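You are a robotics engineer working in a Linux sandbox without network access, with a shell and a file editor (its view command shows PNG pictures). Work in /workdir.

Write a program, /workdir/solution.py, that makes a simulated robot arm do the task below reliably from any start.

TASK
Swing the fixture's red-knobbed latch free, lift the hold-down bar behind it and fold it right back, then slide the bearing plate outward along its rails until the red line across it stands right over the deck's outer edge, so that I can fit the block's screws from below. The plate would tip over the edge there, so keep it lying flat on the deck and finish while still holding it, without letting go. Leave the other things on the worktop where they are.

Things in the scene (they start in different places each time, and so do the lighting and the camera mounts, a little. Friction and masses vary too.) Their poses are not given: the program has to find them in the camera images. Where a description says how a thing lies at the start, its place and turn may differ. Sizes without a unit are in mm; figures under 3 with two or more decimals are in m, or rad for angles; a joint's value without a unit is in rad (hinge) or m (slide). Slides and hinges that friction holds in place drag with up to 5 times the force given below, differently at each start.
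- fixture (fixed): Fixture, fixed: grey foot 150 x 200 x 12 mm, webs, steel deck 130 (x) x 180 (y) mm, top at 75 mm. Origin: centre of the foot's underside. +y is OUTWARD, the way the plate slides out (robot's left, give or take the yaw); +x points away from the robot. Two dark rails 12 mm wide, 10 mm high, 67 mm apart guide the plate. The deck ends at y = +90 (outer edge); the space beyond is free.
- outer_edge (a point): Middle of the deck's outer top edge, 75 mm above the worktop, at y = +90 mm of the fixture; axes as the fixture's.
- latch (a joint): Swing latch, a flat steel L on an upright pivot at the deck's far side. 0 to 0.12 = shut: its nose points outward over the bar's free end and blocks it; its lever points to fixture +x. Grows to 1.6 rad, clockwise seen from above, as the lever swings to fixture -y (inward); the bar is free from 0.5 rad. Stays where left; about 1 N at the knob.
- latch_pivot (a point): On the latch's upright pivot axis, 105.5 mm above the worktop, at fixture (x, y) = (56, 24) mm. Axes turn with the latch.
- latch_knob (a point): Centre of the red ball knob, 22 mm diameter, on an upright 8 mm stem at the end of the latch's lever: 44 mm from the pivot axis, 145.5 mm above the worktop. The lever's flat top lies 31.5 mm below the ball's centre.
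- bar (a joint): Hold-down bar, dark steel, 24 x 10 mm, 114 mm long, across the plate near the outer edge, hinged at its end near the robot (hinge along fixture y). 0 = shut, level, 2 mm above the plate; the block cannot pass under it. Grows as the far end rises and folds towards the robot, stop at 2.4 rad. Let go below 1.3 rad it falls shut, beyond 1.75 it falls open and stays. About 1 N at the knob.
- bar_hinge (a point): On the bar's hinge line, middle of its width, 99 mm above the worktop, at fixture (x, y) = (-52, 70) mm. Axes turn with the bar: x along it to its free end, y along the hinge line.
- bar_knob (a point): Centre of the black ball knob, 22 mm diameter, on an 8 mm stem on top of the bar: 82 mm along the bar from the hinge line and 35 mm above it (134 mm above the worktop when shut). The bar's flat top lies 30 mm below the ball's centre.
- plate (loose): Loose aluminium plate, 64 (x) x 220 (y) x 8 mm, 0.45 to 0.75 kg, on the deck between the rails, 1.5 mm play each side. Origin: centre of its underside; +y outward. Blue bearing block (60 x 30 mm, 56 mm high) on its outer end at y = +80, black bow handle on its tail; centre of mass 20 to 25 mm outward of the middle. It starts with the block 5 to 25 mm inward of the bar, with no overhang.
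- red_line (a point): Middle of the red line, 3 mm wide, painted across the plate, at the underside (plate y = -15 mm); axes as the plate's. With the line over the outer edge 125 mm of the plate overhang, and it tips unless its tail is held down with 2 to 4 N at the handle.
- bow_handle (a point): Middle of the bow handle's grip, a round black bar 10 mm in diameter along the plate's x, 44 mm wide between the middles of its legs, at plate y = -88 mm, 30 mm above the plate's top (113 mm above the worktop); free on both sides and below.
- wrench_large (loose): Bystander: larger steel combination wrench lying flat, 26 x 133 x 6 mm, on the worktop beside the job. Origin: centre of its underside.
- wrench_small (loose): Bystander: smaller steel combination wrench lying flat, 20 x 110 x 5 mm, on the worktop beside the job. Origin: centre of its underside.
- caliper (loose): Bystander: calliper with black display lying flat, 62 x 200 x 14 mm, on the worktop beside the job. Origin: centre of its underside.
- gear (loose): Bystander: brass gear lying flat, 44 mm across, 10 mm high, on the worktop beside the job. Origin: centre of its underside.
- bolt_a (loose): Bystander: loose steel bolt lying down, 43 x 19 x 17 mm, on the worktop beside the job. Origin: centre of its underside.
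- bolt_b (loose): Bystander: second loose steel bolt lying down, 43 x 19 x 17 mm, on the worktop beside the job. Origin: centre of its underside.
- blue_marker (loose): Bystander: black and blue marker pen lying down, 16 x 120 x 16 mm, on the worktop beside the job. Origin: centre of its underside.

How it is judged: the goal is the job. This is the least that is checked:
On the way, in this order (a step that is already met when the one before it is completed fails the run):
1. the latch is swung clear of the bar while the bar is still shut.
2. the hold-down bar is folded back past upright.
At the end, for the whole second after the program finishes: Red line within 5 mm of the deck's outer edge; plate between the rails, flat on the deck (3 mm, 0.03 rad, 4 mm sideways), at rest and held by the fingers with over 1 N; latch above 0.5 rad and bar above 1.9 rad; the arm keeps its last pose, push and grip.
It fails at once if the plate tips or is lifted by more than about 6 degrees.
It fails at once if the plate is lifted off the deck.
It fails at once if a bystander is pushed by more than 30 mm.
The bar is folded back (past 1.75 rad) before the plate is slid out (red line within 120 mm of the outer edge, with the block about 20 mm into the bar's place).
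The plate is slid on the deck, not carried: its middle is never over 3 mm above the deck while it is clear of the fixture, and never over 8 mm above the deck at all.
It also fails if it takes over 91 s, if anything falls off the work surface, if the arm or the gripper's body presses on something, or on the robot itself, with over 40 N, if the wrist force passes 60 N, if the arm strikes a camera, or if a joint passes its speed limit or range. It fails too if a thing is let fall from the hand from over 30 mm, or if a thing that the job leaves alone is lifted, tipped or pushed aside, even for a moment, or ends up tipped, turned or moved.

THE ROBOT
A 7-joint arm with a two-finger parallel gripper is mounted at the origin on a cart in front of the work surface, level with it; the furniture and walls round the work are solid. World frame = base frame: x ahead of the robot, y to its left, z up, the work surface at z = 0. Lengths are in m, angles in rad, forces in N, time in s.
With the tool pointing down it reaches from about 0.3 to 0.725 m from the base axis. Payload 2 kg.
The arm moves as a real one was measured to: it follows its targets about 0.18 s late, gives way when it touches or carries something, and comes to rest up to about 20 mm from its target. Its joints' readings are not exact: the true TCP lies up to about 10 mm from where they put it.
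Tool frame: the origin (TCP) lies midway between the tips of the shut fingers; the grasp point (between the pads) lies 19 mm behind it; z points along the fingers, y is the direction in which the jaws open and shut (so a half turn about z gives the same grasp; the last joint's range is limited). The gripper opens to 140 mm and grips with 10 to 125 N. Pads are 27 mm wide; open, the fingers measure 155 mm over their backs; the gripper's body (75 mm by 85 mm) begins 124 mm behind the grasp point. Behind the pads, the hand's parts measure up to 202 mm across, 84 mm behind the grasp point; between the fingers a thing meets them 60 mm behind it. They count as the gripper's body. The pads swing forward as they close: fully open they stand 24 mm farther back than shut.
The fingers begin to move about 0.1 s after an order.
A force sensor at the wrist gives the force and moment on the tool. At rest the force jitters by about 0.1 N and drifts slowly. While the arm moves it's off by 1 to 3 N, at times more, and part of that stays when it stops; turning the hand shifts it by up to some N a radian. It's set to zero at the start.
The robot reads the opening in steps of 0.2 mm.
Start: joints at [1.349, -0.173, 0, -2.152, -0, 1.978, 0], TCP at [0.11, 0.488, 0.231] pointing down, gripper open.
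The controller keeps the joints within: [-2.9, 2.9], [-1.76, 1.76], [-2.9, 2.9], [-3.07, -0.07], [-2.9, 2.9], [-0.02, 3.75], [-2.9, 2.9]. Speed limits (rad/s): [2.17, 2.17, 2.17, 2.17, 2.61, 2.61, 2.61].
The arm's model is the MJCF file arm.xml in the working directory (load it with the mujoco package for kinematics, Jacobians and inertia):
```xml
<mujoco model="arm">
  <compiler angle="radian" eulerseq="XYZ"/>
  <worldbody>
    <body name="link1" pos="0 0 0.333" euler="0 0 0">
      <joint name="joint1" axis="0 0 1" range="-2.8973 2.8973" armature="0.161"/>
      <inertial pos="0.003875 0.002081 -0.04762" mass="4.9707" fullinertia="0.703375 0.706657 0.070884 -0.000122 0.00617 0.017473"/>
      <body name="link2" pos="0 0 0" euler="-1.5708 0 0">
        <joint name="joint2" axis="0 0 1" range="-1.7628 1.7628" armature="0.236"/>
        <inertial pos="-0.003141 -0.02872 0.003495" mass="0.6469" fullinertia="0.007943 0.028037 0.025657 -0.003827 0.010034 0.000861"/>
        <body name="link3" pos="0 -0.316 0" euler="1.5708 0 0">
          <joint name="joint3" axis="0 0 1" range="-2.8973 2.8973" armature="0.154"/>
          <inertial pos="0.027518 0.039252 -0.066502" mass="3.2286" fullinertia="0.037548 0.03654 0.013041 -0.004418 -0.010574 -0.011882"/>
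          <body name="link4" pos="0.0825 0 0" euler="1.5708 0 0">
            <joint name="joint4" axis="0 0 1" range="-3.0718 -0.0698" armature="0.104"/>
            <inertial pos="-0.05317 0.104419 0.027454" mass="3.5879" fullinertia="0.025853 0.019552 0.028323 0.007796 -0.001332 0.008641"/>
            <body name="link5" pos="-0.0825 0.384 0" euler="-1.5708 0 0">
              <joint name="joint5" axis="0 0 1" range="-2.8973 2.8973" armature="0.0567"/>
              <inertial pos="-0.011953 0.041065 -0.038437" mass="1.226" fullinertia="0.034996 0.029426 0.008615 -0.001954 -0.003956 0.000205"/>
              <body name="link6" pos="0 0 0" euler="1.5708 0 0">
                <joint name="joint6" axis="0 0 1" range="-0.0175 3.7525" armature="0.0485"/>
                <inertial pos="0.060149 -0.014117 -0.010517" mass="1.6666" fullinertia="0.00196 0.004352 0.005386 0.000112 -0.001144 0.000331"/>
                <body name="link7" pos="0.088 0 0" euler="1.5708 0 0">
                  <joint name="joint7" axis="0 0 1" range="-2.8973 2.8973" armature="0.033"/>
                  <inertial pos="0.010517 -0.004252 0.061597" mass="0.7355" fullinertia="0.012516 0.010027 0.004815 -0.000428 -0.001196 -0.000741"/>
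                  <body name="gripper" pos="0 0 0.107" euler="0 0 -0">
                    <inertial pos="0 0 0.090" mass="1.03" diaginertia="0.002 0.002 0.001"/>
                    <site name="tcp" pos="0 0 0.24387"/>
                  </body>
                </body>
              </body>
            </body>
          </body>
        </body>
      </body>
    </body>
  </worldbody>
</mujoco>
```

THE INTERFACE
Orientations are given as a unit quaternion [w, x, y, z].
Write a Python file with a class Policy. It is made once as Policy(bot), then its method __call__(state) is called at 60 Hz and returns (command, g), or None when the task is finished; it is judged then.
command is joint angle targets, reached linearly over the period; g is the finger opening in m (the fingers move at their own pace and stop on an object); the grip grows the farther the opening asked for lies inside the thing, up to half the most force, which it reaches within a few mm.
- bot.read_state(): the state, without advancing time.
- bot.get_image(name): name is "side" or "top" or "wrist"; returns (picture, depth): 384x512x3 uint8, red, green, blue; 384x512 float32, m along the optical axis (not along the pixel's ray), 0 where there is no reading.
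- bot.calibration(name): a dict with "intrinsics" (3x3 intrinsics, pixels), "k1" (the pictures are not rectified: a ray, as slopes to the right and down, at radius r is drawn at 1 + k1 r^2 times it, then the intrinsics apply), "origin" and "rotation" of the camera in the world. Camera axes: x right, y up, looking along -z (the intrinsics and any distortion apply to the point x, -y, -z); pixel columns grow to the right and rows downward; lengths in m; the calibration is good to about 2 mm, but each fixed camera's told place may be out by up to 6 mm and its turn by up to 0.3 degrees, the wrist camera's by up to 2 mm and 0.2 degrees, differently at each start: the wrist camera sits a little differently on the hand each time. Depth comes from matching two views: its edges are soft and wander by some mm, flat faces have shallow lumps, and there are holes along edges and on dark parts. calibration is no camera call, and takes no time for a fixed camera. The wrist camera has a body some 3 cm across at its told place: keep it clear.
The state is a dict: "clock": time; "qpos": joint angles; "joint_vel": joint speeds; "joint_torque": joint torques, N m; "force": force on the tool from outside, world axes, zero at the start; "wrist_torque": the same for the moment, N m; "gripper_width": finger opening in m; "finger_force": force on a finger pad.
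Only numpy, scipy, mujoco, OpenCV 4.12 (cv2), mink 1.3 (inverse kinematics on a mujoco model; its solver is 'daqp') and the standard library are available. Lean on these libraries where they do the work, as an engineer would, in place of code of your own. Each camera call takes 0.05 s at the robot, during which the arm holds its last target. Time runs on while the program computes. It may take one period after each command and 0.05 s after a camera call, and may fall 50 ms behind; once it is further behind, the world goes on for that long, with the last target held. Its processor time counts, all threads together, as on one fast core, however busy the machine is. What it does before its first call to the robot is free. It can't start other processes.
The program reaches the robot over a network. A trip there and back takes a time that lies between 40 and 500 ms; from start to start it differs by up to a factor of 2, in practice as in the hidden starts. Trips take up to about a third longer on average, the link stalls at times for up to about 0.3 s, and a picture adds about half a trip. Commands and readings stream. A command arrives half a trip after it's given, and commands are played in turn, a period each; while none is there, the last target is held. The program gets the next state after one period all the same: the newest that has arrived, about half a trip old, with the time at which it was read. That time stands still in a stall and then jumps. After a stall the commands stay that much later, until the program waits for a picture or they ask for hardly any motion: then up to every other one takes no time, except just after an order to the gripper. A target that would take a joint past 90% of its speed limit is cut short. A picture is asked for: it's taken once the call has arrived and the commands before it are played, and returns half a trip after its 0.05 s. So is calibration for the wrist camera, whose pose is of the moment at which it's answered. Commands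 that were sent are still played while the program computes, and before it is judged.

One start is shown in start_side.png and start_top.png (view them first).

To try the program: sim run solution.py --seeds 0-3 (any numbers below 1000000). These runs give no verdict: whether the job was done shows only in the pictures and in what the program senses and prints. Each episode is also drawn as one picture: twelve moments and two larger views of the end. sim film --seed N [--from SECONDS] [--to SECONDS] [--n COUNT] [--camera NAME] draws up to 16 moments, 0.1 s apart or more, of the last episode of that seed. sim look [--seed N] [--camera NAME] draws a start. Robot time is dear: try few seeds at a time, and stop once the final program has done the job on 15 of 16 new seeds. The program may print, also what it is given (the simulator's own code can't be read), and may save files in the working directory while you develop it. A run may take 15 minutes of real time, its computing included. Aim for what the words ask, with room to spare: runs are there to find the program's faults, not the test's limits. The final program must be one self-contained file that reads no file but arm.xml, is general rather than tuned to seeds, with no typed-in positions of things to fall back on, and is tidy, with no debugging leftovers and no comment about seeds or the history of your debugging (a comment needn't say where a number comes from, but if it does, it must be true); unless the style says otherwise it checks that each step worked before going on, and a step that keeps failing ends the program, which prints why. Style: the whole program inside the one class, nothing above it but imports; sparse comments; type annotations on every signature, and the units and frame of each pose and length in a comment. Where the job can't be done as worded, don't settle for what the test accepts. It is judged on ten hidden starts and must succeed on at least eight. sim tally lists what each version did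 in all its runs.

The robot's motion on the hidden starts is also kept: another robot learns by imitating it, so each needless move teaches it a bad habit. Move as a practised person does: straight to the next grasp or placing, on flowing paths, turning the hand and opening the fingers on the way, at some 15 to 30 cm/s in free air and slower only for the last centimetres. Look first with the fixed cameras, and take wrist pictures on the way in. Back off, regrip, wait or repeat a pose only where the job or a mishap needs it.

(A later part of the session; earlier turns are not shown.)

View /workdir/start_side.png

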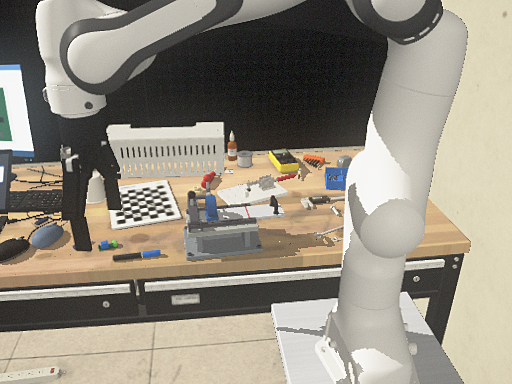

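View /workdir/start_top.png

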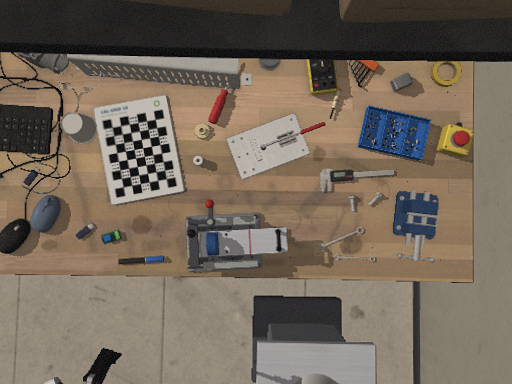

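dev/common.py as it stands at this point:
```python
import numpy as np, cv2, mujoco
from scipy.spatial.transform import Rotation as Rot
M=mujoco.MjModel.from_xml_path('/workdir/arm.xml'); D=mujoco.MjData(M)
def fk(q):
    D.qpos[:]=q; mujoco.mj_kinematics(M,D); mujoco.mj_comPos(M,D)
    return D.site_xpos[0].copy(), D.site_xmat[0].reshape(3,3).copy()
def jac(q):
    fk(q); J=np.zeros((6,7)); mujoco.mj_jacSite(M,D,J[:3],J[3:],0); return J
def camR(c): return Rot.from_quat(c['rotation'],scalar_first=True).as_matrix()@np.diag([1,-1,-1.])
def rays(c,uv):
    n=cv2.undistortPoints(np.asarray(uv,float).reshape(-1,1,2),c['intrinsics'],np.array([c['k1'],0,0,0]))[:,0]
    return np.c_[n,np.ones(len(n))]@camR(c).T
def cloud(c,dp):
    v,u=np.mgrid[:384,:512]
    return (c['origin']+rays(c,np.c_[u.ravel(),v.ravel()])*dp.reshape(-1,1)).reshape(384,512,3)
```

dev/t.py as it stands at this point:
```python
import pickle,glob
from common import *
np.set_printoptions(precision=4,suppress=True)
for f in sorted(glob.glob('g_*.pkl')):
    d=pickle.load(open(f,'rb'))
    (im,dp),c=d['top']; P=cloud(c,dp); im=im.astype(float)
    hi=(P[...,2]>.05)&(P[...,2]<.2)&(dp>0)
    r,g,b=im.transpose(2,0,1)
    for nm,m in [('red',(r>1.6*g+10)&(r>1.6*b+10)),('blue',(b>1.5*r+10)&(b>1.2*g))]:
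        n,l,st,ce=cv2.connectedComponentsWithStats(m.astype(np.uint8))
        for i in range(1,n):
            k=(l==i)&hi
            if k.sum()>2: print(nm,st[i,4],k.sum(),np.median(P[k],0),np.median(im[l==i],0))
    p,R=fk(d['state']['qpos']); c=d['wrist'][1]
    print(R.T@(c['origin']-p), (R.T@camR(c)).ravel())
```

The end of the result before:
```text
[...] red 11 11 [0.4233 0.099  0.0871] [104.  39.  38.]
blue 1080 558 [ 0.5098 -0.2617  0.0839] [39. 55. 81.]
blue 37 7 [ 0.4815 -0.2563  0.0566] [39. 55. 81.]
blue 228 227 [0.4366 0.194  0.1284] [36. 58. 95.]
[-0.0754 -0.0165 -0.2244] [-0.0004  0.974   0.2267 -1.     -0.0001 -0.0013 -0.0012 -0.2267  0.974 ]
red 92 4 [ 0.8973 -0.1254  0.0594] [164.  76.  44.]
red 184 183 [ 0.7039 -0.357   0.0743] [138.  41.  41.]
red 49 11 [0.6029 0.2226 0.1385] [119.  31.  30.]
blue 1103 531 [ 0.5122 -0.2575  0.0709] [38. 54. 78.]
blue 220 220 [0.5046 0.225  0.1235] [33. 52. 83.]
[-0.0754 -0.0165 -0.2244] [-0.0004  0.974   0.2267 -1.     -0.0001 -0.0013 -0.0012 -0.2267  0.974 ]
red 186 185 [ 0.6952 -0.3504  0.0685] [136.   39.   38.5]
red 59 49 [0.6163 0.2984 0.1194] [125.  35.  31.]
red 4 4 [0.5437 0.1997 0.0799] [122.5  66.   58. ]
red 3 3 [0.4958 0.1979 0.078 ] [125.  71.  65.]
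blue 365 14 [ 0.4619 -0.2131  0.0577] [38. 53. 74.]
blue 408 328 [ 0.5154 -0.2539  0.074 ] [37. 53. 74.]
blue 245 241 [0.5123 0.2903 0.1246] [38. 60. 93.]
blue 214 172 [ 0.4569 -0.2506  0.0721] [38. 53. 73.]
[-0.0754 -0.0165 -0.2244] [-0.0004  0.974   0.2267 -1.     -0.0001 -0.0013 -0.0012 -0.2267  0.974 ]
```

```bash
cd /workdir; cat > dev/exp1.py <<'E'
import numpy as np, pickle, time, cv2, mujoco, mink
from scipy.spatial.transform import Rotation as Rot
class Policy:
    def __init__(self, bot):
        self.bot=bot
        self.m=mujoco.MjModel.from_xml_path('arm.xml'); self.cfg=mink.Configuration(self.m)
        self.task=mink.FrameTask('tcp','site',1.0,0.5); self.post=mink.PostureTask(self.m,np.array([0,0,1,0,0,0,0])*0.02+1e-3)
        self.lim=[mink.ConfigurationLimit(self.m)]
        self.s=bot.read_state(); self.cfg.update(self.s['qpos']); self.post.set_target(self.s['qpos'])
        T=self.cfg.get_transform_frame_to_world('tcp','site'); self.p=T.translation(); self.R=Rot.from_matrix(T.rotation().as_matrix())
        self.g=0.14; self.log=[]; self.pics=[]; self.gen=self.run()
    def __call__(self,s):
        self.s=s
        try: next(self.gen)
        except StopIteration:
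            pickle.dump((self.log,self.pics,self.fx),open('/workdir/dev/e1_%d.pkl'%int(time.time()*1000),'wb')); return None
        self.task.set_target(mink.SE3.from_rotation_and_translation(mink.SO3(self.R.as_quat(scalar_first=True)),self.p))
        v=mink.solve_ik(self.cfg,[self.task,self.post],1/60,'daqp',1e-6,limits=self.lim); self.cfg.integrate_inplace(v,1/60)
        self.log.append((s,self.cfg.q.copy(),self.g))
        return self.cfg.q.copy(),self.g
    def pic(self,n):
        im=self.bot.get_image(n); s=self.bot.read_state(); c=self.bot.calibration(n); self.pics.append((n,im,c,s,self.bot.read_state(),len(self.log))); return im,c
    def move(self,p,R,T):
        p0,R0=self.p,self.R; rv=(R*R0.inv()).as_rotvec(); n=int(T*60)
        for i in range(1,n+1):
            u=i/n; u=u**3*(10-15*u+6*u*u)
            self.p=p0+(p-p0)*u; self.R=Rot.from_rotvec(rv*u)*R0; yield
    def wait(self,T):
        for i in range(int(T*60)): yield
    def coarse(self):
        (im,dp),c=self.pic('top')
        v,u=np.nonzero(dp>0)
        n=cv2.undistortPoints(np.c_[u,v].astype(np.float32)[:,None],c['intrinsics'],np.array([c['k1'],0,0,0]))[:,0]
        R=Rot.from_quat(c['rotation'],scalar_first=True).as_matrix()@np.diag([1,-1,-1.])
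        P=c['origin']+(np.c_[n,np.ones(len(n))]*dp[v,u,None])@R.T
        cell=.004; bins=(np.arange(.15,.9,cell),np.arange(-.5,.7,cell))
        H=np.histogram2d(P[:,0],P[:,1],bins,weights=P[:,2].clip(0,.15))[0]/np.maximum(np.histogram2d(P[:,0],P[:,1],bins)[0],1)
        best=[]
        gx,gy=np.mgrid[-45:46,-45:46]*cell
        for yaw in np.arange(-.6,.6,.025):
            x=np.cos(yaw)*gx+np.sin(yaw)*gy; y=-np.sin(yaw)*gx+np.cos(yaw)*gy
            T=np.zeros_like(x,np.float32)
            for cx,cy,hx,hy,z in [(0,0,.065,.09,.078),(0,-.052,.032,.11,.083),(0,.07,.06,.012,.104),(0,.028,.03,.015,.13),(.1,.022,.011,.011,.14)]:
                T[(abs(x-cx)<hx)&(abs(y-cy)<hy)]=z
            r=cv2.matchTemplate(H.astype(np.float32),T,cv2.TM_CCOEFF_NORMED); _,mx,_,(j,i)=cv2.minMaxLoc(r)
            best.append((mx,bins[0][i+45]+cell/2,bins[1][j+45]+cell/2,yaw))
        print(max(best)); return max(best)[1:]
    def run(self):
        x,y,yaw=self.fx=self.coarse()
        F=Rot.from_euler('z',yaw); W=lambda *p: F.apply(p)+[x,y,0]
        O=lambda a,t=0: F*Rot.from_euler('y',-t)*Rot.from_euler('z',a)*Rot.from_euler('x',np.pi)
        self.g=.06
        yield from self.move(W(.1,.024,.22),O(1.2),2.5); yield from self.wait(1); self.pic('wrist')
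        yield from self.move(W(.1,.024,.22),O(0),1.5); yield from self.wait(1); self.pic('wrist')
        yield from self.move(W(.03,.07,.19),O(0),1.); yield from self.wait(1); self.pic('wrist')
        yield from self.move(W(-.13,.07,.2),O(0,.5),2.); yield from self.wait(1); self.pic('wrist')
        self.g=.04
        yield from self.move(W(0,-.14,.18),O(0),1.5); yield from self.wait(1); self.pic('wrist')
        self.g=.0
        yield from self.move(W(0,.017,.18),O(0),3); yield from self.wait(1); self.pic('wrist')
        for d in [(.01,0,.0),(0,.01,0),(0,0,.01)]:
            p=self.p.copy()
            yield from self.move(p+2*np.array(d),self.R,1.5); yield from self.move(p,self.R,1.5)
E
sim run dev/exp1.py --seeds 0-1; ls pics dev
```

```text
seed 0: ran (30.22 s, 0.11 s of it while the program computed)
  peaks (forces smoothed over 0.04 s; joint_speed as a share of its limit): {'wrist_N': 1.75, 'joint_speed': 0.64}
  printed:
    (0.9346541166305542, np.float64(0.4680000000000003), np.float64(0.20600000000000063), np.float64(-0.24999999999999967))
seed 1: ran (30.98 s, 0.08 s of it while the program computed)
  peaks (forces smoothed over 0.04 s; joint_speed as a share of its limit): {'wrist_N': 1.79, 'joint_speed': 0.59}
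  printed:
    (0.9372445940971375, np.float64(0.5160000000000003), np.float64(0.2740000000000007), np.float64(0.025000000000000577))
seed 0 drawn, picture: /workdir/pics/film_6_0.png
seed 1 drawn, picture: /workdir/pics/film_6_1.png
2 run
dev:
a.png
b.png
common.py
e1_1799217617532.pkl
e1_1799217619473.pkl
exp1.py
g_1799217416938.pkl
g_1799217416981.pkl
g_1799217417045.pkl
g_1799217417602.pkl
grab.py
t.py
v.py

pics:
film_6_0.png
film_6_1.png
```

```bash
cd /workdir/dev; cat >> common.py <<'E'
def plot(panels,fn,W=1400,H=220):
    out=[]; cols=[(0,0,220),(0,160,0),(220,0,0),(0,160,200),(200,0,200),(160,160,0),(0,0,0)]
    for name,t,Y in panels:
        Y=np.asarray(Y).reshape(len(t),-1); im=np.full((H,W,3),255,np.uint8); lo,hi=Y.min(),Y.max()+1e-9
        X=60+(t-t[0])/(t[-1]-t[0])*(W-70); fy=lambda y:H-15-(y-lo)/(hi-lo)*(H-30)
        for s in range(int(t[0])+1,int(t[-1])+1):
            x=int(np.interp(s,t,X)); cv2.line(im,(x,0),(x,H),(230,230,230)); cv2.putText(im,str(s),(x,H-2),0,.35,(0,0,0))
        for y in list(np.linspace(lo,hi,5)): cv2.putText(im,'%.3g'%y,(2,int(fy(y))),0,.4,(0,0,0))
        cv2.line(im,(60,int(fy(0))),(W,int(fy(0))),(170,170,170))
        for k in range(Y.shape[1]): cv2.polylines(im,[np.c_[X,fy(Y[:,k])].astype(np.int32)],False,cols[k%7],1,cv2.LINE_AA)
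        cv2.putText(im,name,(70,14),0,.5,(0,0,0)); out.append(im)
    cv2.imwrite(fn,np.vstack(out))
E
cat > t.py <<'E'
import pickle,glob
from common import *
np.set_printoptions(precision=4,suppress=True)
ims=[]
for f in sorted(glob.glob('e1_*.pkl')):
    log,pics,fx=pickle.load(open(f,'rb'))
    t=np.array([l[0]['clock'] for l in log]); q=np.array([l[0]['qpos'] for l in log]); qc=np.array([l[1] for l in log])
    tau=np.array([l[0]['joint_torque'] for l in log]); F=np.array([l[0]['force'] for l in log])
    G=[]
    for x in q:
        D.qpos[:]=x; D.qvel[:]=0; mujoco.mj_forward(M,D); G.append(D.qfrc_bias.copy())
    p=np.array([fk(x)[0] for x in q]); pc=np.array([fk(x)[0] for x in qc])
    er=np.array([Rot.from_matrix(fk(a)[1]@fk(b)[1].T).as_rotvec() for a,b in zip(qc,q)])
    T=np.arange(len(t))/60
    plot([('perr mm',T,(1e3*(pc-p)).clip(-40,40)),('rerr',T,er.clip(-.1,.1)),('qerr',T,(qc-q).clip(-.1,.1)),('tau-g',T,tau-np.array(G)),('F',T,F),('clock-T',T,t-T),('w',T,[(l[0]['gripper_width'],l[2]) for l in log])],f[:-4]+'.png')
    for n,im,c,s,s2,k in pics[1:]:
        p,R=fk(s2['qpos']); print(k,t[k-1],s['clock'],s2['clock'],R.T@(c['origin']-p),Rot.from_matrix(R.T@camR(c)).as_rotvec())
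        ims.append(im[0][...,::-1])
cv2.imwrite('a.png',np.vstack([np.hstack(ims[i:i+3]) for i in range(0,12,3)]))
E
python t.py; cp $(ls e1*.png|head -1) b.png
```

View /workdir/dev/a.png

View /workdir/dev/b.png

View /workdir/pics/film_6_0.png

```text
210 3.7583 4.1 4.275 [-0.0754 -0.0165 -0.2244] [-0.1786  0.1805 -1.5636]
360 6.75 7.05 7.2333 [-0.0754 -0.0165 -0.2244] [-0.1786  0.1805 -1.5636]
480 9.225 9.4833 9.6667 [-0.0754 -0.0165 -0.2244] [-0.1786  0.1805 -1.5636]
660 12.6333 12.9333 13.1083 [-0.0754 -0.0165 -0.2244] [-0.1786  0.1805 -1.5636]
810 15.5333 15.9083 16.0667 [-0.0754 -0.0165 -0.2244] [-0.1786  0.1805 -1.5636]
1050 20.0583 20.3417 20.5167 [-0.0754 -0.0165 -0.2244] [-0.1786  0.1805 -1.5635]
210 3.75 3.975 4.0667 [-0.0754 -0.0165 -0.2244] [-0.1786  0.1805 -1.5636]
360 6.55 6.7833 6.875 [-0.0754 -0.0165 -0.2244] [-0.1786  0.1805 -1.5635]
480 8.85 9.075 9.1917 [-0.0754 -0.0165 -0.2244] [-0.1786  0.1805 -1.5636]
660 12.175 12.3833 12.5083 [-0.0753 -0.0165 -0.2244] [-0.1786  0.1805 -1.5635]
810 14.9833 15.2083 15.3333 [-0.0754 -0.0165 -0.2244] [-0.1786  0.1805 -1.5635]
1050 19.3 19.5333 19.6333 [-0.0754 -0.0165 -0.2244] [-0.1786  0.1805 -1.5635]
```

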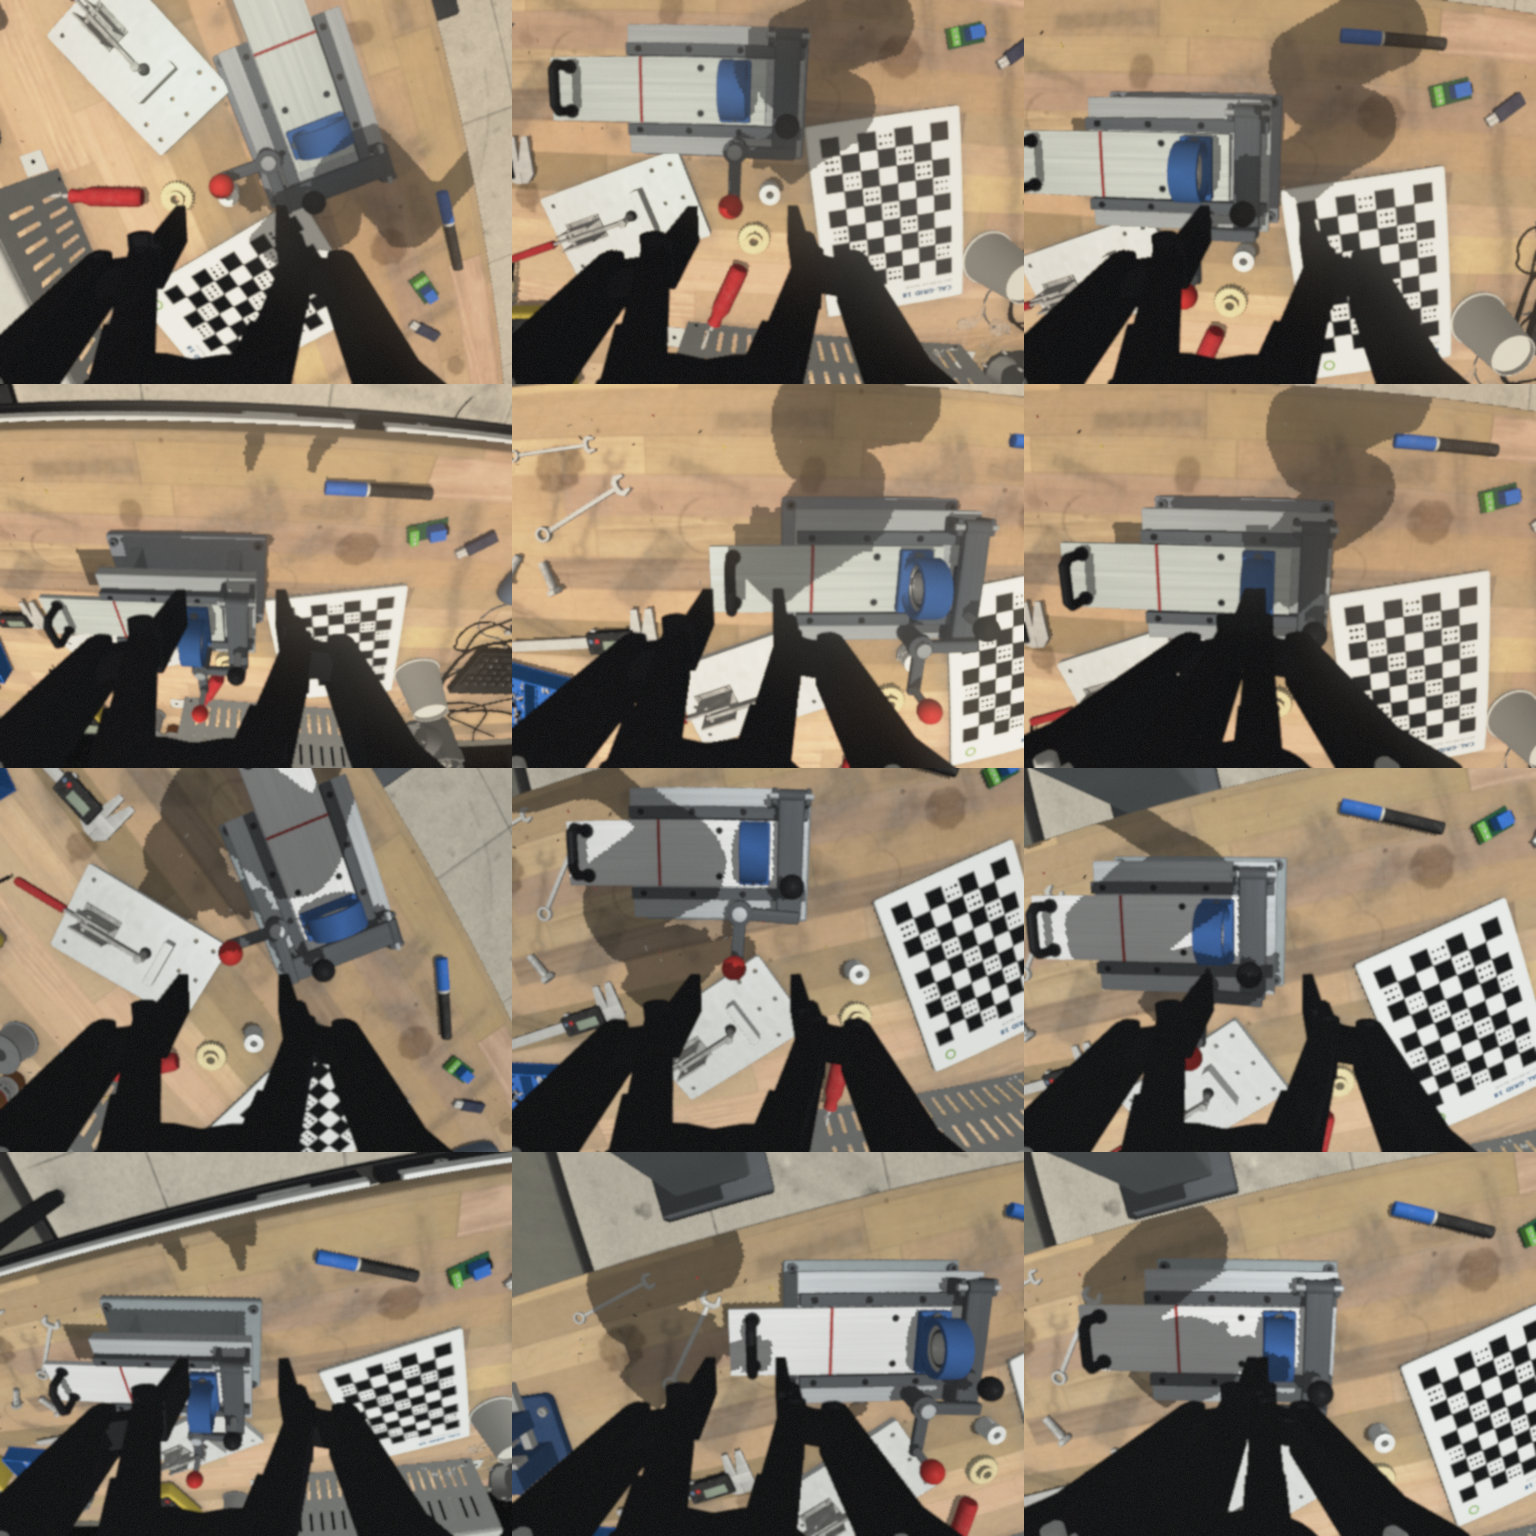

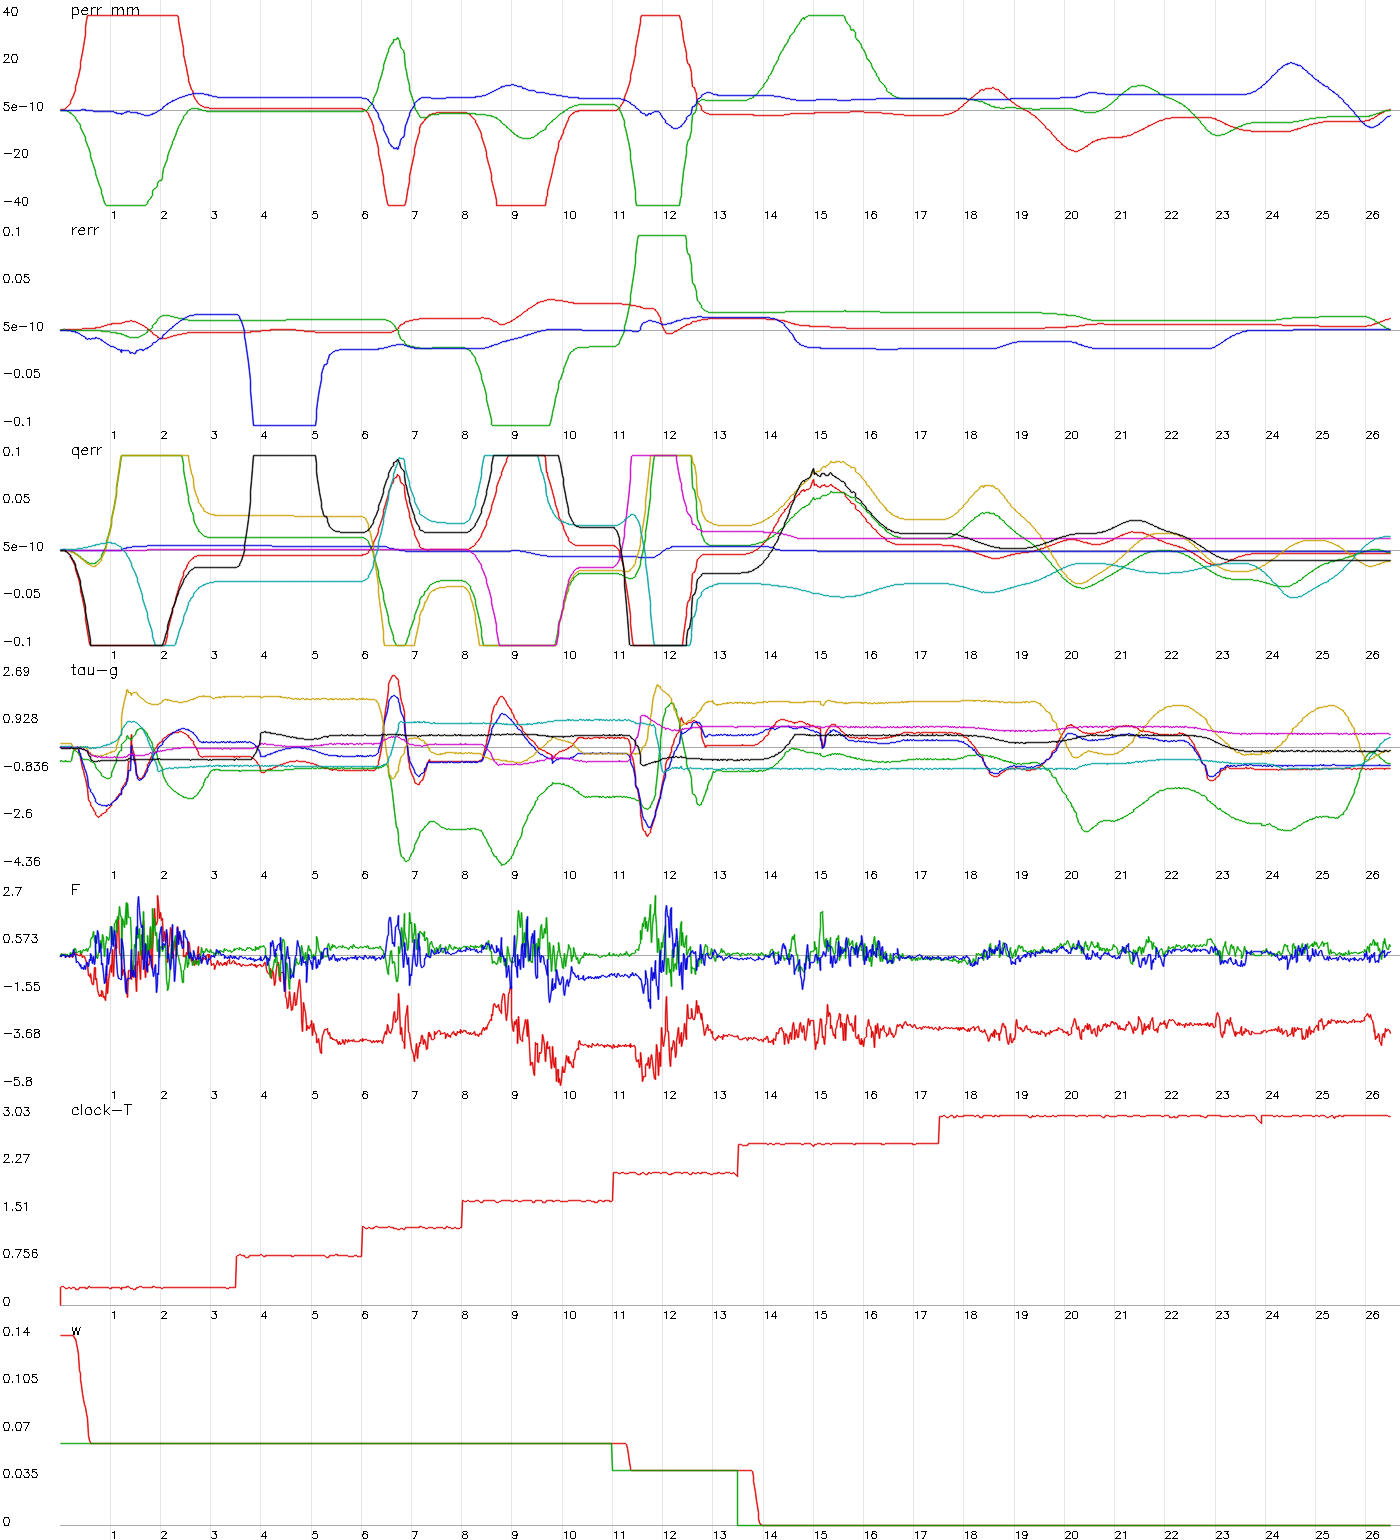

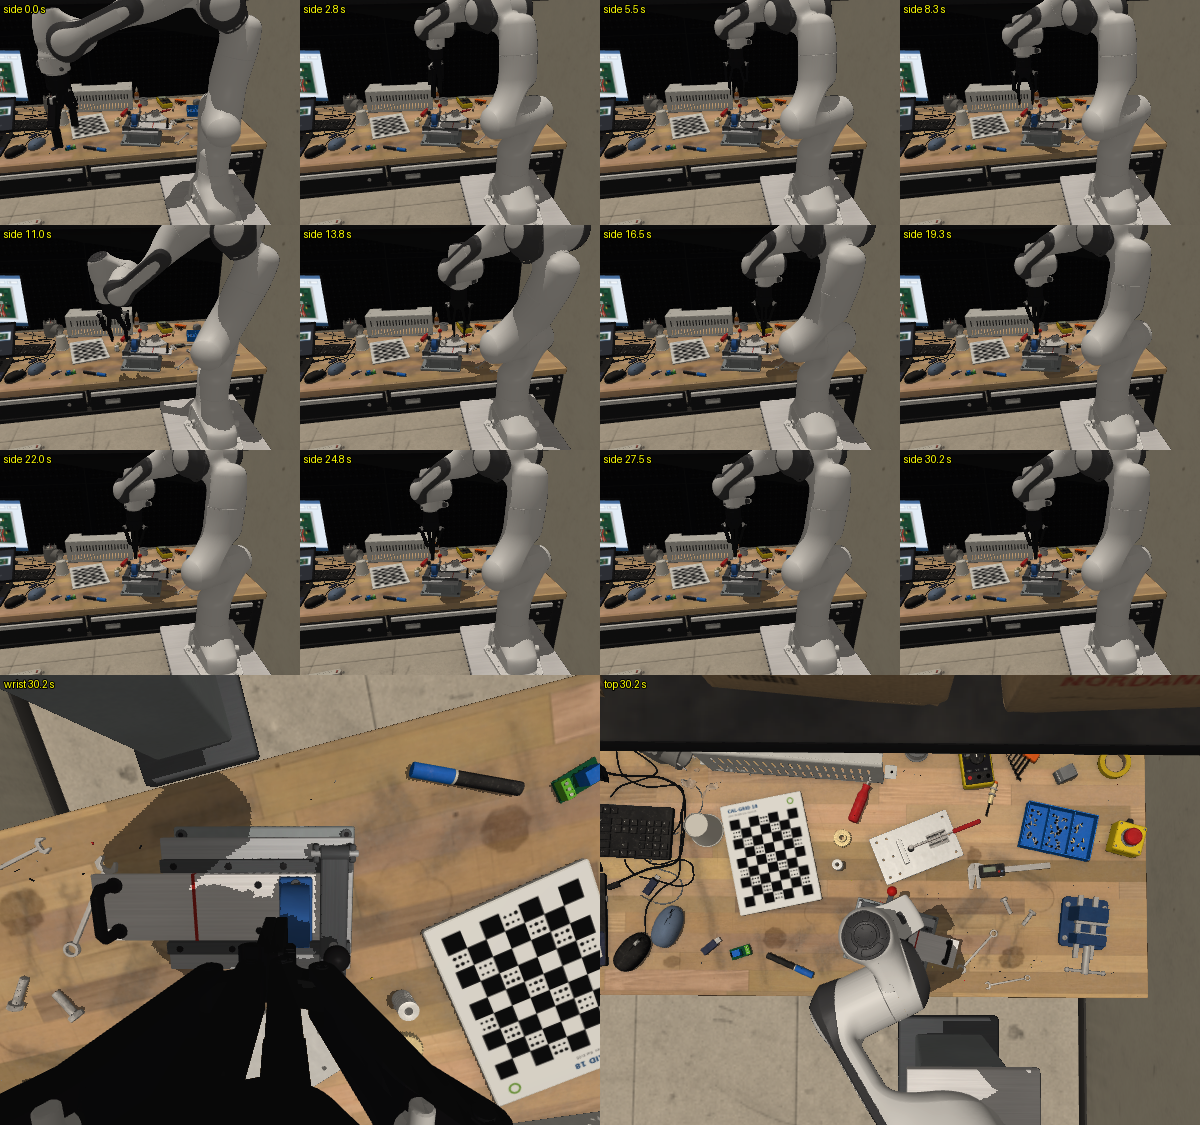

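```bash
cd /workdir/dev; cat > t.py <<'E'
import pickle,glob
from common import *
from scipy.optimize import least_squares
np.set_printoptions(precision=3,suppress=True,linewidth=150)
for f in sorted(glob.glob('e1_*.pkl')):
    log,pics,fx=pickle.load(open(f,'rb'))
    t=np.array([l[0]['clock'] for l in log]); q=np.array([l[0]['qpos'] for l in log]); qc=np.array([l[1] for l in log]); v=np.array([l[0]['joint_vel'] for l in log])
    tau=np.array([l[0]['joint_torque'] for l in log])
    G=[];Js=[]
    for x in q:
        D.qpos[:]=x; D.qvel[:]=0; mujoco.mj_forward(M,D); G.append(D.qfrc_bias.copy()); Js.append(jac(x))
    G=np.array(G);Js=np.array(Js); y=tau-G
    for lag in [4,5,6,7,8,9,10,11,12]:
        e=np.roll(qc,lag,0)-q
        A=[]
        for x in (e,-v):
            for j in range(7):
                a=np.zeros_like(e); a[:,j]=x[:,j]; A.append(a)
            for sl in (slice(0,3),slice(3,6)):
                A.append(np.einsum('nij,nik,nk->nj',Js[:,sl],Js[:,sl],x))
        for j in range(7):
            a=np.zeros_like(e); a[:,j]=1; A.append(a)
        A=np.array(A)[:,20:].reshape(len(A),-1).T
        c=np.linalg.lstsq(A,y[20:].ravel(),rcond=None)[0]
        print(lag,(A@c-y[20:].ravel()).std(),c[:9],c[9:18],c[18:])
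    Kq=np.diag([40,30,50,25,35,25,10.]);Kx=np.diag([400,400,400,15,15,15.])
    for k in [205,355,475,655,805,1045]:
        print(k,(qc[k]-q[k]),y[k],(Kq+Js[k].T@Kx@Js[k])@(qc[k]-q[k]))
E
python t.py
```

```text
4 0.45965968816982933 [11.269 24.389 51.147  9.154 10.53  18.249  3.647 77.166 -1.322] [  3.492   6.644 -11.922   2.88    1.861   3.602   0.596  17.563  -0.303] [-0.162 -1.067 -0.16   0.686  0.295 -0.025  0.127]
5 0.44538179035731695 [12.798 26.239 52.31  10.21  11.779 19.538  4.138 83.625 -1.351] [  3.798   7.068 -12.037   3.226   2.113   3.838   0.7    18.384  -0.29 ] [-0.168 -1.036 -0.166  0.665  0.286 -0.004  0.125]
6 0.42986036887304646 [14.656 28.249 53.676 11.397 13.219 20.826  4.728 90.618 -1.368] [  4.149   7.501 -12.329   3.595   2.385   4.031   0.819  19.166  -0.271] [-0.175 -1.003 -0.173  0.643  0.275  0.017  0.123]
7 0.4130870731819866 [16.919 30.42  55.255 12.719 14.867 22.085  5.437 98.142 -1.368] [  4.548   7.935 -12.824   3.981   2.675   4.169   0.955  19.886  -0.248] [-0.182 -0.968 -0.18   0.618  0.262  0.037  0.12 ]
8 0.3951230949628748 [ 19.678  32.746  57.054  14.172  16.737  23.281   6.295 106.173  -1.35 ] [  5.      8.361 -13.551   4.376   2.974   4.242   1.109  20.513  -0.219] [-0.19  -0.931 -0.187  0.592  0.248  0.057  0.117]
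9 0.37614157476543836 [ 23.03   35.213  59.074  15.743  18.823  24.384   7.329 114.664  -1.314] [  5.504   8.766 -14.531   4.769   3.271   4.239   1.284  21.013  -0.185] [-0.197 -0.891 -0.195  0.564  0.232  0.074  0.112]
10 0.3564896966578031 [ 27.065  37.794  61.313  17.401  21.09   25.364   8.57  123.539  -1.262] [  6.052   9.134 -15.778   5.143   3.547   4.155   1.476  21.347  -0.149] [-0.205 -0.85  -0.203  0.535  0.214  0.09   0.107]
11 0.33677318496630826 [ 31.848  40.449  63.765  19.102  23.46   26.202  10.036 132.694  -1.202] [  6.625   9.445 -17.294   5.478   3.775   3.987   1.681  21.474  -0.112] [-0.213 -0.807 -0.212  0.506  0.196  0.104  0.101]
12 0.317954718189078 [ 37.365  43.121  66.417  20.78   25.807  26.887  11.727 142.004  -1.148] [  7.183   9.678 -19.065   5.751   3.922   3.738   1.887  21.354  -0.078] [-0.221 -0.765 -0.22   0.476  0.177  0.115  0.094]
205 [-0.006  0.013  0.005  0.036  0.    -0.033 -0.018] [-0.333 -0.848  0.194  1.878 -0.035 -0.677 -0.447] [-0.216 -0.936  0.24   1.856 -0.124 -0.712 -0.426]
355 [-0.005  0.013  0.004  0.035  0.001 -0.033  0.018] [-0.848 -0.766 -0.314  1.793  0.132 -0.694  0.44 ] [-0.724 -0.838 -0.276  1.743  0.047 -0.761  0.484]
475 [ 0.    -0.033 -0.002 -0.039  0.001  0.028  0.018] [-0.526 -3.037 -0.553 -0.213  0.126  0.89   0.463] [-0.505 -2.577 -0.576  0.095  0.027  0.987  0.473]
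655 [ 0.005 -0.024 -0.007 -0.021 -0.018  0.025  0.024] [ 0.363 -1.844 -0.199 -0.233 -0.513  1.014  0.451] [ 0.566 -2.326  0.037  1.353 -0.704  1.597  0.439]
805 [-0.005  0.005  0.004  0.025  0.019 -0.035 -0.024] [ 0.077 -0.895  0.452  1.652  0.772 -0.799 -0.465] [ 0.881 -0.865  1.25   1.336  1.165 -1.001 -0.437]
1045 [ 0.005  0.012 -0.002  0.032  0.012 -0.035  0.018] [ 0.549 -0.436  0.273  1.704  0.759 -0.791  0.449] [ 1.116 -0.562  0.869  1.543  1.23  -0.864  0.479]
4 0.3759560235030218 [19.673 30.935 56.762 15.879 17.847 22.522  6.072 92.849  0.092] [  4.98    7.482 -21.213   4.63    3.523   3.6     1.092  19.093   0.15 ] [-0.166 -0.847 -0.179  0.618  0.259  0.035  0.092]
5 0.3577456664428006 [ 22.501  33.193  57.036  17.485  19.635  23.291   7.029 100.572   0.292] [  5.363   7.99  -22.508   5.087   3.761   3.671   1.249  19.769   0.198] [-0.174 -0.81  -0.185  0.594  0.244  0.05   0.087]
6 0.3387591888840171 [ 25.771  35.561  57.391  19.18   21.424  23.964   8.132 108.812   0.521] [  5.755   8.476 -24.021   5.53    3.944   3.675   1.412  20.339   0.248] [-0.183 -0.772 -0.192  0.567  0.228  0.064  0.08 ]
7 0.319576113548796 [ 29.456  38.011  57.847  20.922  23.117  24.537   9.372 117.549   0.763] [  6.131   8.922 -25.747   5.937   4.047   3.607   1.57   20.772   0.293] [-0.192 -0.732 -0.2    0.54   0.212  0.075  0.073]
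8 0.3011416990811737 [ 33.448  40.505  58.429  22.654  24.604  25.012  10.715 126.745   0.991] [  6.447   9.309 -27.662   6.287   4.048   3.47    1.71   21.032   0.327] [-0.203 -0.69  -0.208  0.512  0.197  0.085  0.066]
9 0.28483376369160796 [ 37.512  42.993  59.177  24.302  25.783  25.408  12.1   136.314   1.17 ] [  6.645   9.612 -29.728   6.557   3.934   3.267   1.814  21.076   0.345] [-0.214 -0.647 -0.217  0.483  0.185  0.093  0.058]
10 0.2723938377066229 [ 41.271  45.416  60.141  25.785  26.59   25.746  13.443 146.09    1.262] [  6.656   9.808 -31.884   6.723   3.707   3.007   1.864  20.848   0.342] [-0.226 -0.604 -0.227  0.455  0.174  0.1    0.052]
11 0.2655851685840671 [ 44.225  47.704  61.372  27.028  27.016  26.054  14.653 155.778   1.234] [  6.419   9.874 -34.051   6.771   3.383   2.696   1.846  20.279   0.316] [-0.239 -0.562 -0.238  0.429  0.167  0.105  0.047]
12 0.2655612140434181 [ 45.864  49.783  62.909  27.971  27.116  26.355  15.664 164.944   1.069] [  5.902   9.79  -36.13    6.691   2.985   2.347   1.758  19.299   0.269] [-0.252 -0.522 -0.249  0.405  0.163  0.11   0.043]
205 [-0.008  0.011  0.006  0.032  0.    -0.034 -0.017] [-0.375 -0.729  0.264  1.836 -0.083 -0.721 -0.419] [-0.343 -0.837  0.27   1.718 -0.184 -0.781 -0.4  ]
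355 [-0.007  0.011  0.006  0.031  0.    -0.034  0.018] [-0.823 -0.674 -0.226  1.768  0.13  -0.733  0.444] [-0.791 -0.778 -0.212  1.639  0.051 -0.816  0.483]
475 [ 0.002 -0.03  -0.003 -0.033  0.     0.027  0.018] [-0.4   -2.718 -0.593 -0.207  0.124  0.921  0.449] [-0.392 -2.329 -0.608  0.292  0.047  1.111  0.471]
655 [ 0.011 -0.028 -0.009 -0.016 -0.016 -0.006  0.022] [ 0.318 -1.981 -0.56  -0.16  -0.482 -0.11   0.451] [-0.259 -2.001 -0.901  0.386 -0.892 -0.465  0.444]
805 [-0.007  0.007  0.006  0.026  0.02  -0.035 -0.025] [-0.03  -0.484  0.458  1.664  0.825 -0.776 -0.461] [ 0.588 -0.523  0.971  1.33   1.173 -0.986 -0.437]
1045 [ 0.006  0.012 -0.001  0.03   0.013 -0.035  0.018] [ 0.599 -0.272  0.347  1.714  0.828 -0.764  0.457] [ 1.157 -0.434  0.832  1.49   1.34  -0.856  0.478]
```

```bash
cd /workdir/dev; cat > t.py <<'E'
import pickle,glob
from common import *
from scipy.optimize import least_squares
np.set_printoptions(precision=3,suppress=True,linewidth=150)
for f in sorted(glob.glob('e1_*.pkl')):
    log,pics,fx=pickle.load(open(f,'rb'))
    t=np.array([l[0]['clock'] for l in log]); q=np.array([l[0]['qpos'] for l in log]); qc=np.array([l[1] for l in log]); v=np.array([l[0]['joint_vel'] for l in log])
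    tau=np.array([l[0]['joint_torque'] for l in log])
    G=[];Js=[]
    for x in q:
        D.qpos[:]=x; D.qvel[:]=0; mujoco.mj_forward(M,D); G.append(D.qfrc_bias.copy()); Js.append(jac(x))
    G=np.array(G);Js=np.array(Js); y=tau-G
    slow=np.abs(v).max(1)<.15; slow[:20]=0
    for lag in [6,8,10,12,14]:
      for back in [0,.1,.137,.17,.244]:
        e=np.roll(qc,lag,0)-q
        J=Js.copy()
        for i in range(len(q)):
            z=fk(q[i])[1][:,2]; J[i,:3]+=np.cross(J[i,3:].T,-back*z).T
        A=[]
        for x in (e,-v):
            a=x*(np.array([40,30,50,25,35,25,10.]) if x is e else np.array([4,6,5,5,3,2,1])); A.append(a)
            for sl in (slice(0,3),slice(3,6)):
                A.append(np.einsum('nij,nik,nk->nj',J[:,sl],J[:,sl],x))
        A=np.array(A)[:,slow].reshape(len(A),-1).T
        c=np.linalg.lstsq(A,y[slow].ravel(),rcond=None)[0]
        print(lag,back,round((A@c-y[slow].ravel()).std(),3),c)
E
python t.py
```

```text
6 0 0.569 [  0.888 185.167   2.098   1.252  57.593   1.258]
6 0.1 0.522 [  0.815 225.554   5.559   1.107  69.537   3.187]
6 0.137 0.51 [  0.795 233.049   6.348   1.092  70.679   3.682]
6 0.17 0.503 [  0.781 236.535   6.75    1.091  70.471   3.981]
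6 0.244 0.497 [  0.76  234.864   6.556   1.109  67.022   4.103]
8 0 0.508 [  0.984 219.685   2.738   1.407  62.873   0.875]
8 0.1 0.442 [  0.9   269.218   7.313   1.269  75.541   3.089]
8 0.137 0.425 [  0.879 277.84    8.332   1.268  76.341   3.651]
8 0.17 0.415 [  0.865 281.449   8.831   1.281  75.653   3.983]
8 0.244 0.408 [  0.846 277.806   8.501   1.336  70.882   4.092]
10 0 0.452 [  1.066 249.621   3.307   1.478  63.88    0.275]
10 0.1 0.362 [  0.97  308.652   9.022   1.352  76.746   2.67 ]
10 0.137 0.337 [  0.948 318.562  10.28    1.365  77.198   3.278]
10 0.17 0.322 [  0.934 322.419  10.883   1.394  76.086   3.634]
10 0.244 0.312 [  0.919 317.048  10.421   1.485  70.286   3.738]
12 0 0.41 [  1.129 270.898   3.712   1.464  59.99   -0.472]
12 0.1 0.292 [  1.023 338.431  10.411   1.356  72.262   1.946]
12 0.137 0.257 [  1.    349.731  11.886   1.382  72.385   2.569]
12 0.17 0.234 [  0.986 354.065  12.588   1.423  70.969   2.936]
12 0.244 0.219 [  0.974 347.761  12.035   1.542  64.621   3.053]
14 0 0.386 [  1.172 282.15    3.931   1.372  51.907  -1.252]
14 0.1 0.247 [  1.059 355.991  11.323   1.286  62.7     1.036]
14 0.137 0.201 [  1.035 368.628  12.965   1.322  62.499   1.641]
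14 0.17 0.168 [  1.021 373.651  13.753   1.373  60.895   2.004]
14 0.244 0.144 [  1.01  367.446  13.172   1.51   54.479   2.147]
6 0 0.444 [  1.092 207.164   3.335   1.538  55.741  -0.571]
6 0.1 0.372 [  0.997 263.757   7.947   1.386  72.524   0.907]
6 0.137 0.351 [  0.976 274.554   8.892   1.39   74.505   1.329]
6 0.17 0.337 [  0.963 279.568   9.269   1.415  74.594   1.601]
6 0.244 0.325 [  0.952 276.75    8.451   1.507  70.819   1.755]
8 0 0.401 [  1.135 236.594   4.303   1.468  56.118  -0.895]
8 0.1 0.305 [  1.031 302.01    9.879   1.344  72.428   0.677]
8 0.137 0.276 [  1.009 313.869  10.997   1.368  73.823   1.123]
8 0.17 0.256 [  0.997 318.992  11.429   1.411  73.319   1.409]
8 0.244 0.24 [  0.992 314.316  10.413   1.543  68.354   1.568]
10 0 0.373 [  1.159 258.477   5.144   1.333  52.062  -1.237]
10 0.1 0.256 [  1.049 330.695  11.482   1.244  66.784   0.334]
10 0.137 0.216 [  1.027 343.339  12.735   1.287  67.51    0.781]
10 0.17 0.188 [  1.017 348.527  13.207   1.346  66.463   1.069]
10 0.244 0.165 [  1.015 342.44   12.035   1.509  60.697   1.234]
12 0 0.362 [  1.17  271.12    5.754   1.159  44.16   -1.56 ]
12 0.1 0.232 [  1.056 347.498  12.586   1.108  56.366  -0.068]
12 0.137 0.187 [  1.036 360.675  13.926   1.165  56.413   0.361]
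12 0.17 0.152 [  1.025 365.979  14.427   1.236  54.925   0.642]
12 0.244 0.123 [  1.026 359.25   13.163   1.419  48.808   0.816]
14 0 0.365 [  1.173 275.537   6.131   0.961  33.753  -1.821]
14 0.1 0.236 [  1.058 353.638  13.204   0.948  42.868  -0.453]
14 0.137 0.191 [  1.038 367.152  14.591   1.015  42.265  -0.052]
14 0.17 0.157 [  1.028 372.65   15.113   1.095  40.437   0.216]
14 0.244 0.129 [  1.029 366.031  13.821   1.287  34.314   0.403]
```

```bash
cd /workdir/dev; cat > t.py <<'E'
import pickle,glob
from common import *
from scipy.optimize import least_squares
from scipy.signal import lfilter
np.set_printoptions(precision=3,suppress=True,linewidth=150)
for f in sorted(glob.glob('e1_*.pkl')):
    log,pics,fx=pickle.load(open(f,'rb'))
    t=np.array([l[0]['clock'] for l in log]); q=np.array([l[0]['qpos'] for l in log]); qc=np.array([l[1] for l in log]); v=np.array([l[0]['joint_vel'] for l in log])
    tau=np.array([l[0]['joint_torque'] for l in log])
    G=[];Js=[];Z=[];MM=[]
    for x in q:
        D.qpos[:]=x; D.qvel[:]=0; mujoco.mj_forward(M,D); G.append(D.qfrc_bias.copy()); mm=np.zeros((7,7)); mujoco.mj_fullM(M,mm,D.qM) if hasattr(D,'qM') else mujoco.mj_fullM(M,D,mm); MM.append(mm); Js.append(jac(x)); Z.append(fk(x)[1][:,2])
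    G=np.array(G);Js=np.array(Js); y=tau-G; Z=np.array(Z); N=np.arange(len(t))
    def model(p):
        lag,tc,back,kx,kr,dx,dr=p[:7]
        c=np.array([np.interp(N-lag,N,qc[:,j]) for j in range(7)]).T
        a=np.exp(-1/tc); c=lfilter([1-a],[1,-a],c-c[0],axis=0)+c[0]
        J=Js.copy(); J[:,:3]+=np.cross(J[:,3:].transpose(0,2,1),-back*Z[:,None]).transpose(0,2,1)
        e=c-q
        return p[7:14]*e-p[14:21]*v+np.einsum('nij,i,nik,nk->nj',J,[kx]*3+[kr]*3,J,e)-np.einsum('nij,i,nik,nk->nj',J,[dx]*3+[dr]*3,J,v)
    r=least_squares(lambda p:(model(p)-y)[20:].ravel(),[8,2,.2,400,15,37,2,40,30,50,25,35,25,10,4,6,5,5,3,2,1],loss='soft_l1',f_scale=.1)
    print(r.x,np.median(abs(r.fun)))
    acc=np.gradient(cv2.GaussianBlur(v,(1,9),2),axis=0)*60
    yy=y-np.einsum('nij,nj->ni',np.array(MM),acc)
    for j in range(7):
        po=(v[:,j]>.02)&(v[:,j]<.3); ne=(v[:,j]<-.02)&(v[:,j]>-.3)
        if po.sum() and ne.sum(): print(j,np.percentile(yy[po,j],[10,50,90]),np.percentile(yy[ne,j],[10,50,90]))
E
python t.py
```

```text
Traceback (most recent call last):
  File "/workdir/dev/t.py", line 12, in <module>
    D.qpos[:]=x; D.qvel[:]=0; mujoco.mj_forward(M,D); G.append(D.qfrc_bias.copy()); mm=np.zeros((7,7)); mujoco.mj_fullM(M,mm,D.qM) if hasattr(D,'qM') else mujoco.mj_fullM(M,D,mm); MM.append(mm); Js.append(jac(x)); Z.append(fk(x)[1][:,2])
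                                                                                                        ~~~~~~~~~~~~~~~^^^^^^^^^^^
TypeError: mj_fullM(): incompatible function arguments. The following argument types are supported:
    1. (m: mujoco._structs.MjModel, d: mujoco._structs.MjData, dst: typing.Annotated[numpy.typing.NDArray[numpy.float64], "[m, n]", "flags.writeable", "flags.c_contiguous"]) -> None

Invoked with: <mujoco._structs.MjModel object at 0x7fa1ef8b76f0>, array([[0., 0., 0., 0., 0., 0., 0.],
       [0., 0., 0., 0., 0., 0., 0.],
       [0., 0., 0., 0., 0., 0., 0.],
       [0., 0., 0., 0., 0., 0., 0.],
       [0., 0., 0., 0., 0., 0., 0.],
       [0., 0., 0., 0., 0., 0., 0.],
       [0., 0., 0., 0., 0., 0., 0.]]), array([ 1.427,  2.263, -0.026,  1.502, -0.023,  1.245,  1.224, -0.012, -1.   , -0.008,  0.105,  0.025,  0.059, -0.017,  0.064,  0.13 , -0.   ,
        0.204,  0.001, -0.123,  0.001,  0.039, -0.001,  0.001, -0.   , -0.01 ,  0.001, -0.01 ])
```

```bash
cd /workdir/dev; sed -i "s/mujoco.mj_fullM(M,mm,D.qM) if hasattr(D,'qM') else //" t.py; python t.py
```

```text
[ 13.192   4.783   0.238 386.137  13.689  30.307   1.671  34.568  31.754  55.078  23.723  35.635  25.993  10.315   3.775   6.709  -3.764   5.036
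   2.848   1.698   0.874] 0.0354549672683748
0 [0.292 0.615 0.695] [-1.055 -0.904 -0.801]
1 [-0.694 -0.378 -0.259] [-3.243 -2.848 -2.064]
3 [1.628 1.679 1.747] [-0.314 -0.239 -0.192]
4 [0.75  0.764 0.897] [-0.588 -0.544 -0.504]
5 [0.879 0.899 1.013] [-0.808 -0.789 -0.697]
6 [0.445 0.456 0.469] [-0.471 -0.46  -0.448]
[ 11.192   3.316   0.235 365.613  13.303  32.997   1.328  29.479  32.659  55.28   24.605  35.316  25.726  10.159   3.44    7.342 -19.36    5.4
   3.503   2.444   0.747] 0.04803528758579634
0 [0.465 0.656 0.719] [-1.082 -0.862 -0.771]
1 [-0.47  -0.203 -0.035] [-2.823 -2.515 -2.063]
2 [0.405 0.526 0.664] [-0.937 -0.744 -0.667]
3 [1.596 1.663 1.73 ] [-0.376 -0.235 -0.18 ]
4 [0.787 0.807 0.947] [-0.564 -0.497 -0.469]
5 [0.839 0.912 1.056] [-0.799 -0.774 -0.712]
6 [0.444 0.454 0.466] [-0.478 -0.463 -0.45 ]
```

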